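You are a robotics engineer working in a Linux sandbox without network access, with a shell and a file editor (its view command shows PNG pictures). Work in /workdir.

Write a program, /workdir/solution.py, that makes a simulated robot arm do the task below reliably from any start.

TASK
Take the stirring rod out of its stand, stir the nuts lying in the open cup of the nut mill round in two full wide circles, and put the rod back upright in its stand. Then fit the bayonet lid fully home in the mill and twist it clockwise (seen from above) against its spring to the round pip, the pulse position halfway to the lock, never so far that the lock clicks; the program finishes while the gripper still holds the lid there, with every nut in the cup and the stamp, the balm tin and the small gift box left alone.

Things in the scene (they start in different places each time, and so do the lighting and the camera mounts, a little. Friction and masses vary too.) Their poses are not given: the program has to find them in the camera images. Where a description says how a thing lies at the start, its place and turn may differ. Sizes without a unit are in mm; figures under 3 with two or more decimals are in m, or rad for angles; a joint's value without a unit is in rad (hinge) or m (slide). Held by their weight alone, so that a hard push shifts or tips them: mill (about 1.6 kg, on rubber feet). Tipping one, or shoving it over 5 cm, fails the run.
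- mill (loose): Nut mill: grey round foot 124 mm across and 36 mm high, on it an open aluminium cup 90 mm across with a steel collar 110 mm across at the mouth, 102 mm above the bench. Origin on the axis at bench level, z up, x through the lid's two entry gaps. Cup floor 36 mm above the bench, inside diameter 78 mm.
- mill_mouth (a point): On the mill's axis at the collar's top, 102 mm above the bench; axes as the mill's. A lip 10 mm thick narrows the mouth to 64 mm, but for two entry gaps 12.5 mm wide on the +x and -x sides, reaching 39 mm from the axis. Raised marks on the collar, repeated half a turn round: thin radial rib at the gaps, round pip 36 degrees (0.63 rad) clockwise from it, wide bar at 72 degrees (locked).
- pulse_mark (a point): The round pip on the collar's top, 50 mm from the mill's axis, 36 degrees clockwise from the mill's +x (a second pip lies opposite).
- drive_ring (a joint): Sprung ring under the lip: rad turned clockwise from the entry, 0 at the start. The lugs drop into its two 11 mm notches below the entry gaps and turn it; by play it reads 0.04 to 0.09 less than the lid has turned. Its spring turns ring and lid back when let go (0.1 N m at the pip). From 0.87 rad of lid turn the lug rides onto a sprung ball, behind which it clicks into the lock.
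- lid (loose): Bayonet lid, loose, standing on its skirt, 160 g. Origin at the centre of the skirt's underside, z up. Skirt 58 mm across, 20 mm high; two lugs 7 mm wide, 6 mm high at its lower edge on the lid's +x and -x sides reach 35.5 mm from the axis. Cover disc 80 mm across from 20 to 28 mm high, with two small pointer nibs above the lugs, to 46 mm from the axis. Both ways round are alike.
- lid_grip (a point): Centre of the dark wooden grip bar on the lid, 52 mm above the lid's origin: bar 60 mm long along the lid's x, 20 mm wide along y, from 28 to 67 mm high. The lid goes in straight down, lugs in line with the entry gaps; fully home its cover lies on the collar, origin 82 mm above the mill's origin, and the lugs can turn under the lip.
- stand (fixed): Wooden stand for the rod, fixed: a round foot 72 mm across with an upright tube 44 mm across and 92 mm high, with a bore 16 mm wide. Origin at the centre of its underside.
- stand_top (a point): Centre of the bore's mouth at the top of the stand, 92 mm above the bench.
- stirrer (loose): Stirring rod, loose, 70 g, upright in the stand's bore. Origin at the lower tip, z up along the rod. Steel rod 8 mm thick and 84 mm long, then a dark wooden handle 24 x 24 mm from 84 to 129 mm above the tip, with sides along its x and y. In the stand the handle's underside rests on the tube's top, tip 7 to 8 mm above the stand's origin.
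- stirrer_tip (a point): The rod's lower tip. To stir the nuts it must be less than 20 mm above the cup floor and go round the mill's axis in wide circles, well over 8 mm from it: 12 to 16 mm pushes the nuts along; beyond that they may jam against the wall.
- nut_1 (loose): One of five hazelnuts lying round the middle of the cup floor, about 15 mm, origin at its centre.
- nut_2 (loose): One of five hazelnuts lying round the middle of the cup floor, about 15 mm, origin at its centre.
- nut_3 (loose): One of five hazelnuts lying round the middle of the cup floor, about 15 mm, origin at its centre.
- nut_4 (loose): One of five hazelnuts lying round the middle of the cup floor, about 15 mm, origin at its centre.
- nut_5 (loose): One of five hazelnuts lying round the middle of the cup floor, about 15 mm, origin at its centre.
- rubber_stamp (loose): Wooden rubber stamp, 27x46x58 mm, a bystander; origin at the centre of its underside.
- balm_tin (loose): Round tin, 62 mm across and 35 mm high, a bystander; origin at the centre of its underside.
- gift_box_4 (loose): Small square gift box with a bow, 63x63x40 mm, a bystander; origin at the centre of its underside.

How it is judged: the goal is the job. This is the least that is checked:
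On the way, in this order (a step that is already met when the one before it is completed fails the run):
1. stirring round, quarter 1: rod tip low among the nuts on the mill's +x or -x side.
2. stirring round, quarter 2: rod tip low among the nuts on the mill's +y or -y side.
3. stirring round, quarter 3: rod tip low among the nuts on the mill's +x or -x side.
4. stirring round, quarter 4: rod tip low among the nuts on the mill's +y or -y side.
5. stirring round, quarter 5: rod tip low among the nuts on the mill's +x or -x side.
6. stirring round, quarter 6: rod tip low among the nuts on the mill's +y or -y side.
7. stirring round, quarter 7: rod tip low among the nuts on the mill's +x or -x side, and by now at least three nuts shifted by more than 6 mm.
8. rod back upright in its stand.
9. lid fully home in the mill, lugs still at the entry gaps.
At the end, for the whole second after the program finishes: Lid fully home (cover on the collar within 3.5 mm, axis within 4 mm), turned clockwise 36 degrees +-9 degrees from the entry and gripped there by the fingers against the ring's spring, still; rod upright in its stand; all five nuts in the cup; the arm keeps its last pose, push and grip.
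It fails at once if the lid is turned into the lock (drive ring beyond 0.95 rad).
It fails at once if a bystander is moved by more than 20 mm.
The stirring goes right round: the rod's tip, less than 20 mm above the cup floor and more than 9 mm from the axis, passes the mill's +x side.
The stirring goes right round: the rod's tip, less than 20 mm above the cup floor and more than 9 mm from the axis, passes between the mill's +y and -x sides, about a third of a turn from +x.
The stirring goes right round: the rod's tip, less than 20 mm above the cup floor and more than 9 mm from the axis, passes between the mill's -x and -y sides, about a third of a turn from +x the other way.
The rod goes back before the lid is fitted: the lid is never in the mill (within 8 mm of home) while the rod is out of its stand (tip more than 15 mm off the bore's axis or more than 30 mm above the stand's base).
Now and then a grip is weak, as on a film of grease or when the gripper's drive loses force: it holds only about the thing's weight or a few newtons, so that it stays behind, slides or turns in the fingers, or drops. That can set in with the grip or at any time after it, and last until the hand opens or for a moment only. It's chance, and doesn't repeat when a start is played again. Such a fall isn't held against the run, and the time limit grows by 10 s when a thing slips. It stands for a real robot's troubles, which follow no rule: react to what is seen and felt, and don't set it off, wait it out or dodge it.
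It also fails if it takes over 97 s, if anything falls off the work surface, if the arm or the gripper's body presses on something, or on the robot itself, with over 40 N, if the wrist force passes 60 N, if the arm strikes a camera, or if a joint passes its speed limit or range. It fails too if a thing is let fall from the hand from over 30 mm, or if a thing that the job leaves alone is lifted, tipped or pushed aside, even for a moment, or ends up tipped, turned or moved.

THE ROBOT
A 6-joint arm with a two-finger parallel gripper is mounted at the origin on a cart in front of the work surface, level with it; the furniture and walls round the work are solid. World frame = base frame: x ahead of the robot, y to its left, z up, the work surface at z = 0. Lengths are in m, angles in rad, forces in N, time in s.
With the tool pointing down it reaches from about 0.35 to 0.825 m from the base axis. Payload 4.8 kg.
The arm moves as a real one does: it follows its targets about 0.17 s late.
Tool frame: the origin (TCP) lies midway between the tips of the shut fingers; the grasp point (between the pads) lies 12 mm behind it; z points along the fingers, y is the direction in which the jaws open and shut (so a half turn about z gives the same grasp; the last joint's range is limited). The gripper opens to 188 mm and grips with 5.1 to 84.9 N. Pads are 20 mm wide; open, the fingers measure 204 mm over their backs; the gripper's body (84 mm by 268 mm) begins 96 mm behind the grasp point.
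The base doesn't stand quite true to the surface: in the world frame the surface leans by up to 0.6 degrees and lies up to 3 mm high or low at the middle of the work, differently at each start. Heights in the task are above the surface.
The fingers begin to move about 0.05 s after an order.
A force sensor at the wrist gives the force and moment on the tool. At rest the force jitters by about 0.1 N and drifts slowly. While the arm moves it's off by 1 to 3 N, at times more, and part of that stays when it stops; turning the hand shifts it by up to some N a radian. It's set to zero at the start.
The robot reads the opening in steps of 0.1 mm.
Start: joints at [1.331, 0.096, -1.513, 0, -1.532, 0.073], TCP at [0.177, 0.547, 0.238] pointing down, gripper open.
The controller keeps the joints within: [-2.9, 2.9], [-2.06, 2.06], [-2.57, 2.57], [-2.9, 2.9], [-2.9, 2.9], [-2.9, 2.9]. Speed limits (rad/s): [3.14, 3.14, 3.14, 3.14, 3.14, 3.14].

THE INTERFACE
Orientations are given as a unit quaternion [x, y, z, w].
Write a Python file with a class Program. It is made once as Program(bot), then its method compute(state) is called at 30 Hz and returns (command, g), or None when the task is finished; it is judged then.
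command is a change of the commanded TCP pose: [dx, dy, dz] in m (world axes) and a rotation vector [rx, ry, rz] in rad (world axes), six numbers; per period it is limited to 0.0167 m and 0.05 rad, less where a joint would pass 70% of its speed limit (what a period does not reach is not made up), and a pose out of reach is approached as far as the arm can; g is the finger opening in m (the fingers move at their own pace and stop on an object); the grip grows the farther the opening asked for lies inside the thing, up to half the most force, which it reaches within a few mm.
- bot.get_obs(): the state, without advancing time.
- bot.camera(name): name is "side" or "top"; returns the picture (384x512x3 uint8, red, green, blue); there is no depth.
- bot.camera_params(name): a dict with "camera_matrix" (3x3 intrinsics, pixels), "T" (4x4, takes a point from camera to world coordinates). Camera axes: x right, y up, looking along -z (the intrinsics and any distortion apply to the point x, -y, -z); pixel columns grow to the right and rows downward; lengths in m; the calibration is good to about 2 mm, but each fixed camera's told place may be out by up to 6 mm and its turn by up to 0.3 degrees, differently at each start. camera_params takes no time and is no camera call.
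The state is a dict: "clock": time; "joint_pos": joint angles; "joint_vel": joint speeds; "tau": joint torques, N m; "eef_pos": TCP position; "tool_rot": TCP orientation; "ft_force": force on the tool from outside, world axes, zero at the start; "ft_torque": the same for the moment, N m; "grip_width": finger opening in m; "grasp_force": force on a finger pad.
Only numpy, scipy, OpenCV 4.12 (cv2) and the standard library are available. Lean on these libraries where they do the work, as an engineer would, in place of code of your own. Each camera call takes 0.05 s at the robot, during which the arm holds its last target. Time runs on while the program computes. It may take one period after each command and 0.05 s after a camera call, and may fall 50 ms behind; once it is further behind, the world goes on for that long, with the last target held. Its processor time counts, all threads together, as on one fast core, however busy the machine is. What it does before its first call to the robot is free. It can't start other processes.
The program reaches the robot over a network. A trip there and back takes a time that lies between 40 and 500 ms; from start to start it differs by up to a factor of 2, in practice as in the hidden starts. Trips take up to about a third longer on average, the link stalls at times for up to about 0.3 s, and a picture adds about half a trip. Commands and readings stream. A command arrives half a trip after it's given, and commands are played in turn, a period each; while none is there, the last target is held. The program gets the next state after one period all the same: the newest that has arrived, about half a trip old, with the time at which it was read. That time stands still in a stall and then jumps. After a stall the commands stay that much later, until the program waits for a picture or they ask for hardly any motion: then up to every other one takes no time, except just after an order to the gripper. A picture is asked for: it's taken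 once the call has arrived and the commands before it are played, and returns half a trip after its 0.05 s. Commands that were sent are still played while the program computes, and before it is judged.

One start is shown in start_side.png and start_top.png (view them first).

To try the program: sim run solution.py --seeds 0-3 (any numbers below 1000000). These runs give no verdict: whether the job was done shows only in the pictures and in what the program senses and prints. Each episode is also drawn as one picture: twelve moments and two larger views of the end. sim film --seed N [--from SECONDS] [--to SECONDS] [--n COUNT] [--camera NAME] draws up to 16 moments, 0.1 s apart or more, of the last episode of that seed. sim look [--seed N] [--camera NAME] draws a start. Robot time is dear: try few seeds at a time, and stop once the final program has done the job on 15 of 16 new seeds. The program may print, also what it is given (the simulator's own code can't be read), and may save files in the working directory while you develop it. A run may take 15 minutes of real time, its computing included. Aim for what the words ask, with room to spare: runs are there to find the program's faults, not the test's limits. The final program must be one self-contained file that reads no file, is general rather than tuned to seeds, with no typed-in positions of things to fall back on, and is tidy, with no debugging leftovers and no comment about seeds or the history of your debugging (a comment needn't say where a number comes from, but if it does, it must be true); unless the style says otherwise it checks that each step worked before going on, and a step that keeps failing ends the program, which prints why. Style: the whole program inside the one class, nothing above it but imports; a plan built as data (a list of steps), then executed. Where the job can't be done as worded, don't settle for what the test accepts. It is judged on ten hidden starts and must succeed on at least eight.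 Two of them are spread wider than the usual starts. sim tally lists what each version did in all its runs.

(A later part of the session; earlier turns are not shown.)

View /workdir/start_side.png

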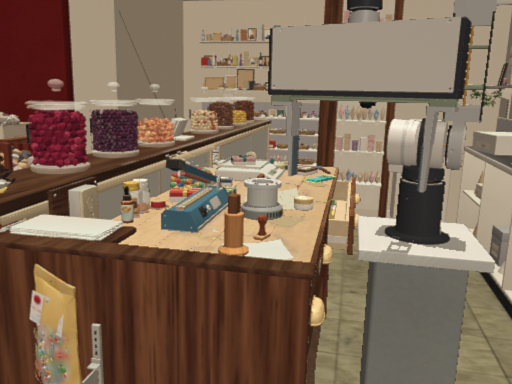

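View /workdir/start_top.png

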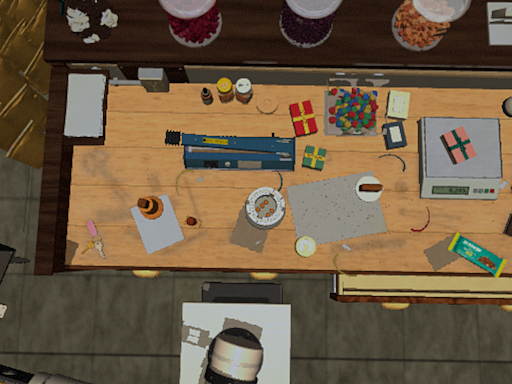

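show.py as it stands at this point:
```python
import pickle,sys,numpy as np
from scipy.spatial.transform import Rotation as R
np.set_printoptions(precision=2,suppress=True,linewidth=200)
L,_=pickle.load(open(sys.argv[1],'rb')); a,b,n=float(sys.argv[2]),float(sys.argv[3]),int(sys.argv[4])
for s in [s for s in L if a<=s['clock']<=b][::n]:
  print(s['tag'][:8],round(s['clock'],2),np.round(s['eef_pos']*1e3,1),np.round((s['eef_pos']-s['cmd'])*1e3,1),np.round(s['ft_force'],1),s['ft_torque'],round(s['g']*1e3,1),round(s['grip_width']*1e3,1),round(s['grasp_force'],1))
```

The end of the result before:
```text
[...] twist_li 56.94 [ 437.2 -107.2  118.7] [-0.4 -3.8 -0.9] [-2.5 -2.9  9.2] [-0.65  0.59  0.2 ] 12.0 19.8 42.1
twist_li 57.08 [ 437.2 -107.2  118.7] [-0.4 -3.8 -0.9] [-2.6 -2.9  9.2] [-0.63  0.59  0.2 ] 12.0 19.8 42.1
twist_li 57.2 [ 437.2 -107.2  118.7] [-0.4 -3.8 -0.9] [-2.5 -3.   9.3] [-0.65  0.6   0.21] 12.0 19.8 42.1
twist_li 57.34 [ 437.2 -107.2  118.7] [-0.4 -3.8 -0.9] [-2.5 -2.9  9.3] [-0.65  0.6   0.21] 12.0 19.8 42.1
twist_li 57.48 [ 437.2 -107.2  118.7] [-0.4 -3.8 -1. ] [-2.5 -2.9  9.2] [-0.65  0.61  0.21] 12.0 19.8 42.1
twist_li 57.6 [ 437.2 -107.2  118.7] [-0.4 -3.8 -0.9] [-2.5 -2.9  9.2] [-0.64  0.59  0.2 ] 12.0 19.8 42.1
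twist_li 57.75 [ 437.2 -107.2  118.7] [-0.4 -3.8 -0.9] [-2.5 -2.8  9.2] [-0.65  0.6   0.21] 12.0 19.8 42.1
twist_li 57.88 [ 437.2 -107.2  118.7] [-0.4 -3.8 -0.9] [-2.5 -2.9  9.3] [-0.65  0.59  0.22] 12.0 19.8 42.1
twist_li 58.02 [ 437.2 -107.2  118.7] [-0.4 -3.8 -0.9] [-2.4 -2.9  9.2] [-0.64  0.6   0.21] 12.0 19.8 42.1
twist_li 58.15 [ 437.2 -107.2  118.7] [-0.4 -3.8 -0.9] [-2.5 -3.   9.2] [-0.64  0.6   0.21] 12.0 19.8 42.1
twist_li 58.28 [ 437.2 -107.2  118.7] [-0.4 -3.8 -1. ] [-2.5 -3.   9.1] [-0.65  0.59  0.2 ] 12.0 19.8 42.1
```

```bash
cd /workdir; f=data/log_1799215527637724127.pkl; python3 show.py $f 3.5 7.6 3; sim film --seed 1 --from 41 --to 46 --n 12; sim film --seed 8 --from 0 --to 16 --n 2 --camera top; python3 -c "
import pickle,numpy as np
L,_=pickle.load(open('data/log_1799215384109996988.pkl','rb'))
for s in L[::30]: print(s['tag'],round(s['clock'],1),s['joint_pos'].round(2))"
```

```text
gauge_mi 3.52 [ 428.7 -108.5  179.1] [ 1.7 -0.2 86.5] [-0.7  0.4 -2.1] [-0.04  0.02 -0.02] 138.0 138.0 0.0
gauge_mi 3.61 [ 428.7 -108.5  160.6] [ 1.7 -0.2 68.6] [-0.8  0.8 -0.5] [-0.03  0.02 -0.01] 138.0 138.0 0.0
gauge_mi 3.72 [ 428.6 -108.5  137.9] [ 1.6 -0.2 45.9] [-0.2  0.4 -0.8] [-0.03  0.01 -0.02] 138.0 138.0 0.0
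gauge_mi 3.82 [ 428.4 -108.4  118.8] [ 1.4 -0.1 26.8] [ 0.5  0.4 -2.8] [-0.04 -0.   -0.01] 138.0 138.0 0.0
gauge_mi 3.91 [ 428.  -108.4  105.3] [ 1.  -0.1 13.3] [ 1.1  0.4 -2.7] [-0.03  0.01 -0.01] 138.0 138.0 0.0
gauge_mi 4.0 [ 427.6 -108.3   97.5] [ 0.6 -0.   5.5] [-0.5  0.5 -2.4] [-0.03  0.03  0.  ] 138.0 138.0 0.0
gauge_mi 4.11 [ 427.6 -108.3   94.4] [ 0.6 -0.   2.4] [-0.6  0.5 -2.1] [-0.04  0.01 -0.01] 138.0 138.0 0.0
gauge_mi 4.22 [ 427.5 -108.3   93.4] [ 0.5 -0.   1.4] [-0.5  0.8 -1.8] [-0.02  0.01 -0.01] 137.5 138.0 0.0
gauge_mi 4.31 [ 427.4 -108.3   93. ] [0.4 0.  1. ] [-0.1  0.7 -1.5] [-0.04  0.01 -0.01] 136.0 138.0 0.0
gauge_mi 4.42 [ 427.2 -108.3   92.8] [0.2 0.  0.8] [-0.1  0.7 -1.5] [-0.03  0.02 -0.01] 134.5 137.5 0.0
gauge_mi 4.51 [ 427.1 -108.3   92.7] [0.1 0.  0.7] [-0.2  0.5 -1.4] [-0.04  0.01 -0.01] 133.0 136.3 0.0
gauge_mi 4.62 [ 427.1 -108.2   92.6] [0.  0.  0.6] [-0.2  0.7 -1.4] [-0.02 -0.   -0.02] 131.5 134.7 0.0
gauge_mi 4.72 [ 427.  -108.2   92.5] [0.  0.1 0.5] [-0.2  0.6 -1.5] [-0.03  0.02 -0.01] 130.0 133.2 0.0
gauge_mi 4.81 [ 427.  -108.2   92.5] [-0.   0.1  0.5] [-0.2  0.7 -1.5] [-0.03  0.01  0.  ] 128.5 131.9 0.0
gauge_mi 4.91 [ 427.  -108.2   92.5] [-0.   0.1  0.5] [-0.1  0.7 -1.4] [-0.03 -0.   -0.01] 127.0 130.3 0.0
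gauge_mi 5.01 [ 426.9 -108.4   92.5] [-0.1 -0.1  0.5] [-0.4  0.6 -1.5] [-0.06  0.   -0.02] 125.5 128.9 0.0
gauge_mi 5.11 [ 426.9 -108.5   92.5] [-0.1 -0.2  0.5] [-0.4  0.7 -1.5] [-0.03  0.01 -0.02] 124.0 127.4 0.0
gauge_mi 5.22 [ 426.9 -108.5   92.5] [-0.1 -0.2  0.5] [-0.2  0.8 -1.4] [-0.03  0.01 -0.01] 122.5 125.8 0.0
gauge_mi 5.3 [ 426.9 -108.6   92.5] [-0.1 -0.3  0.5] [-0.2  0.7 -1.4] [-0.02  0.01 -0.01] 121.0 124.6 0.0
gauge_mi 5.41 [ 426.9 -108.6   92.5] [-0.1 -0.3  0.5] [-0.2  0.7 -1.3] [-0.02  0.01 -0.  ] 119.5 123.0 0.0
gauge_mi 5.51 [ 426.9 -108.6   92.5] [-0.1 -0.3  0.5] [-0.3  0.8 -1.4] [-0.03  0.01 -0.  ] 118.0 121.5 0.0
gauge_mi 5.62 [ 426.9 -108.6   92.5] [-0.1 -0.3  0.5] [-0.3  0.8 -1.4] [-0.03  0.01 -0.02] 116.5 119.8 0.0
gauge_mi 5.7 [ 426.9 -108.6   92.5] [-0.1 -0.3  0.5] [-0.3  0.8 -1.4] [-0.03  0.01 -0.01] 115.0 118.6 0.0
gauge_mi 5.8 [ 426.9 -108.6   92.5] [-0.1 -0.3  0.5] [-0.2  0.9 -1.5] [-0.03  0.02 -0.02] 113.5 117.1 0.0
gauge_mi 5.92 [ 426.9 -108.5   92.5] [-0.1 -0.2  0.5] [-0.3  0.4 -1.2] [-0.05  0.01 -0.01] 112.0 115.3 0.0
gauge_mi 6.0 [ 426.9 -108.4   92.4] [-0.1 -0.1  0.4] [-0.2  0.5 -1.3] [-0.03  0.02 -0.01] 110.5 114.1 0.0
gauge_mi 6.1 [ 426.9 -108.4   92.5] [-0.1 -0.1  0.5] [-0.3  0.5 -1.3] [-0.05  0.02 -0.01] 109.0 112.6 0.0
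gauge_mi 6.21 [ 426.8 -107.9   92.4] [-0.2  0.4  0.4] [-0.5  1.3 -1.2] [ 0.14  0.01 -0.02] 107.5 111.0 0.3
gauge_mi 6.32 [ 426.7 -107.1   92.4] [-0.3  1.2  0.4] [ 0.   1.4 -1.5] [ 0.11  0.02 -0.02] 134.0 109.5 0.3
gauge_mi 6.39 [ 426.6 -106.6   92.4] [-0.3  1.6  0.4] [-0.1  1.3 -1.6] [0.1  0.03 0.  ] 134.0 108.4 0.4
gauge_mi 6.5 [ 426.7 -106.4   92.4] [-0.3  1.7  0.4] [ 0.2  0.2 -1.4] [-0.06 -0.   -0.  ] 134.0 119.5 0.0
gauge_mi 6.62 [ 426.9 -106.8   92.4] [-0.1  1.2  0.4] [ 0.2  1.3 -1.4] [-0.04  0.    0.01] 134.0 132.7 0.0
gauge_mi 6.71 [ 426.9 -107.1   92.4] [-0.   0.8  0.4] [ 0.5  0.5 -1.6] [-0.03  0.01 -0.01] 134.0 133.8 0.0
gauge_mi 6.8 [ 426.8 -107.1   92.4] [-0.   0.6  0.4] [-0.4  0.7 -1.5] [-0.03  0.    0.  ] 134.0 134.0 0.0
gauge_mi 6.91 [ 426.8 -107.1   92.4] [0.  0.4 0.4] [-0.3  0.8 -1.2] [-0.04  0.01 -0.01] 134.0 134.0 0.0
gauge_mi 7.02 [ 426.7 -107.1   92.3] [-0.   0.3  0.3] [ 0.2  1.3 -1.5] [-0.03  0.01 -0.01] 134.0 134.0 0.0
gauge_mi 7.1 [ 426.5 -107.    92.1] [-0.2  0.1  0.1] [-0.3  1.9 -1.4] [-0.02  0.02  0.01] 134.0 134.0 0.0
gauge_mi 7.21 [ 426.4 -107.    91.9] [-0.3 -0.  -0.1] [-1.2  1.1 -1.5] [-0.05  0.01  0.  ] 134.0 134.0 0.0
gauge_mi 7.29 [ 426.3 -107.    91.9] [-0.3 -0.2 -0.1] [ 0.6  1.  -2.6] [-0.04 -0.    0.  ] 134.0 134.0 0.0
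gauge_mi 7.42 [ 426.2 -107.    91.7] [-0.4 -0.3 -0.3] [-1.   1.1 -2.2] [-0.04  0.01 -0.  ] 134.0 134.0 0.0
gauge_mi 7.51 [ 426.  -107.    91.6] [-0.5 -0.5 -0.4] [0.6 1.5 0. ] [-0.04  0.01 -0.01] 134.0 134.0 0.0
picture: /workdir/pics/part_1_1.png
picture: /workdir/pics/part_2_8.png
gauge_mill 0.0 [ 1.33  0.1  -1.51  0.   -1.53  0.07]
gauge_mill 1.4 [ 1.1  -0.22 -1.82  0.   -1.53 -0.09]
gauge_mill 2.4 [ 0.11 -0.39 -1.99 -0.   -1.54 -0.92]
gauge_mill 3.4 [-0.11 -0.22 -2.    0.   -1.36 -1.11]
gauge_mill 4.3 [-0.11 -0.19 -2.06  0.   -1.26 -1.11]
gauge_mill 5.4 [-0.11 -0.19 -2.06  0.   -1.26 -1.11]
gauge_mill 6.3 [-0.11 -0.19 -2.06  0.   -1.27 -0.83]
gauge_mill 7.3 [-0.11 -0.19 -2.07  0.   -1.27  0.37]
gauge_mill 8.3 [-0.11 -0.2  -2.07  0.   -1.27  0.47]
gauge_mill 9.3 [-0.11 -0.2  -2.07  0.   -1.27  0.47]
gauge_mill 10.3 [-0.11 -0.21 -2.05 -0.   -1.31  0.46]
gauge_mill 11.3 [-0.11 -0.21 -2.05  0.   -1.3   0.46]
gauge_stand 12.3 [-0.11 -0.22 -2.04  0.   -1.32  0.46]
gauge_stand 13.3 [-0.24 -0.21 -1.85  0.   -1.5   0.25]
gauge_stand 14.3 [-0.6   0.11 -1.58  0.   -1.45 -0.39]
gauge_stand 15.3 [-0.6   0.17 -1.71  0.   -1.26 -0.39]
gauge_stand 16.4 [-0.6   0.17 -1.71 -0.   -1.25 -0.39]
gauge_stand 17.4 [-0.6   0.17 -1.71 -0.   -1.26 -1.05]
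gauge_stand 18.4 [-0.6   0.17 -1.71 -0.   -1.26 -1.96]
gauge_stand 19.4 [-0.6   0.17 -1.71 -0.   -1.25 -1.95]
gauge_stand 20.4 [-0.6   0.17 -1.69  0.   -1.29 -1.96]
gauge_stand 21.3 [-0.6   0.17 -1.7  -0.   -1.27 -1.96]
take_rod 22.4 [-0.6   0.17 -1.69  0.   -1.28 -1.96]
stir 23.4 [-0.6   0.14 -1.63  0.   -1.37 -1.96]
stir 24.4 [-0.49 -0.06 -1.66  0.   -1.54 -1.85]
stir 25.4 [-0.11 -0.26 -1.87 -0.   -1.54 -1.48]
stir 26.4 [-0.11 -0.25 -1.96 -0.   -1.43 -1.47]
stir 27.4 [-0.11 -0.24 -1.99  0.   -1.4  -1.47]
stir 28.4 [-0.11 -0.23 -2.01 -0.   -1.36 -1.47]
stir 29.4 [-0.09 -0.26 -2.04  0.   -1.37 -1.45]
stir 30.4 [-0.15 -0.21 -2.   -0.   -1.36 -1.51]
stir 31.4 [-0.08 -0.23 -2.01  0.   -1.36 -1.44]
stir 32.4 [-0.14 -0.25 -2.03  0.   -1.37 -1.5 ]
stir 33.4 [-0.1  -0.19 -1.98 -0.   -1.35 -1.46]
stir 34.4 [-0.12 -0.27 -2.05  0.   -1.37 -1.48]
return_rod 35.4 [-0.11 -0.25 -1.94  0.   -1.45 -1.47]
return_rod 36.4 [-0.4  -0.13 -1.73 -0.   -1.55 -1.77]
return_rod 37.3 [-0.6   0.12 -1.51 -0.   -1.51 -1.96]
return_rod 38.4 [-0.6   0.12 -1.56 -0.   -1.47 -1.96]
return_rod 39.3 [-0.6   0.13 -1.59  0.   -1.42 -1.96]
return_rod 40.4 [-0.6   0.14 -1.62  0.   -1.38 -1.96]
return_rod 41.4 [-0.6   0.15 -1.66  0.   -1.33 -1.96]
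return_rod 42.4 [-0.6   0.17 -1.68  0.   -1.29 -1.96]
return_rod 43.4 [-0.59  0.17 -1.69 -0.   -1.28 -1.96]
take_lid 44.4 [-0.6   0.12 -1.57 -0.   -1.44 -1.96]
take_lid 45.3 [-0.25 -0.06 -1.72 -0.   -1.48 -1.9 ]
take_lid 46.4 [ 0.47  0.12 -1.54  0.   -1.48 -1.77]
take_lid 47.3 [ 0.53  0.24 -1.61  0.   -1.28 -1.77]
fit_lid 48.3 [ 0.53  0.3  -1.67  0.   -1.18 -1.77]
fit_lid 49.4 [ 0.53  0.2  -1.51 -0.   -1.43 -1.77]
fit_lid 50.4 [ 0.17 -0.26 -1.94 -0.   -1.46 -1.22]
fit_lid 51.4 [-0.11 -0.25 -1.96 -0.   -1.43 -1.11]
fit_lid 52.4 [-0.11 -0.24 -1.99 -0.   -1.39 -1.11]
fit_lid 53.3 [-0.11 -0.23 -2.02  0.   -1.34 -1.11]
twist_lid 54.4 [-0.11 -0.22 -2.04 -0.   -1.32 -1.11]
twist_lid 55.4 [-0.11 -0.22 -2.04  0.   -1.32 -0.7 ]
```

View /workdir/pics/part_1_1.png

View /workdir/pics/part_2_8.png

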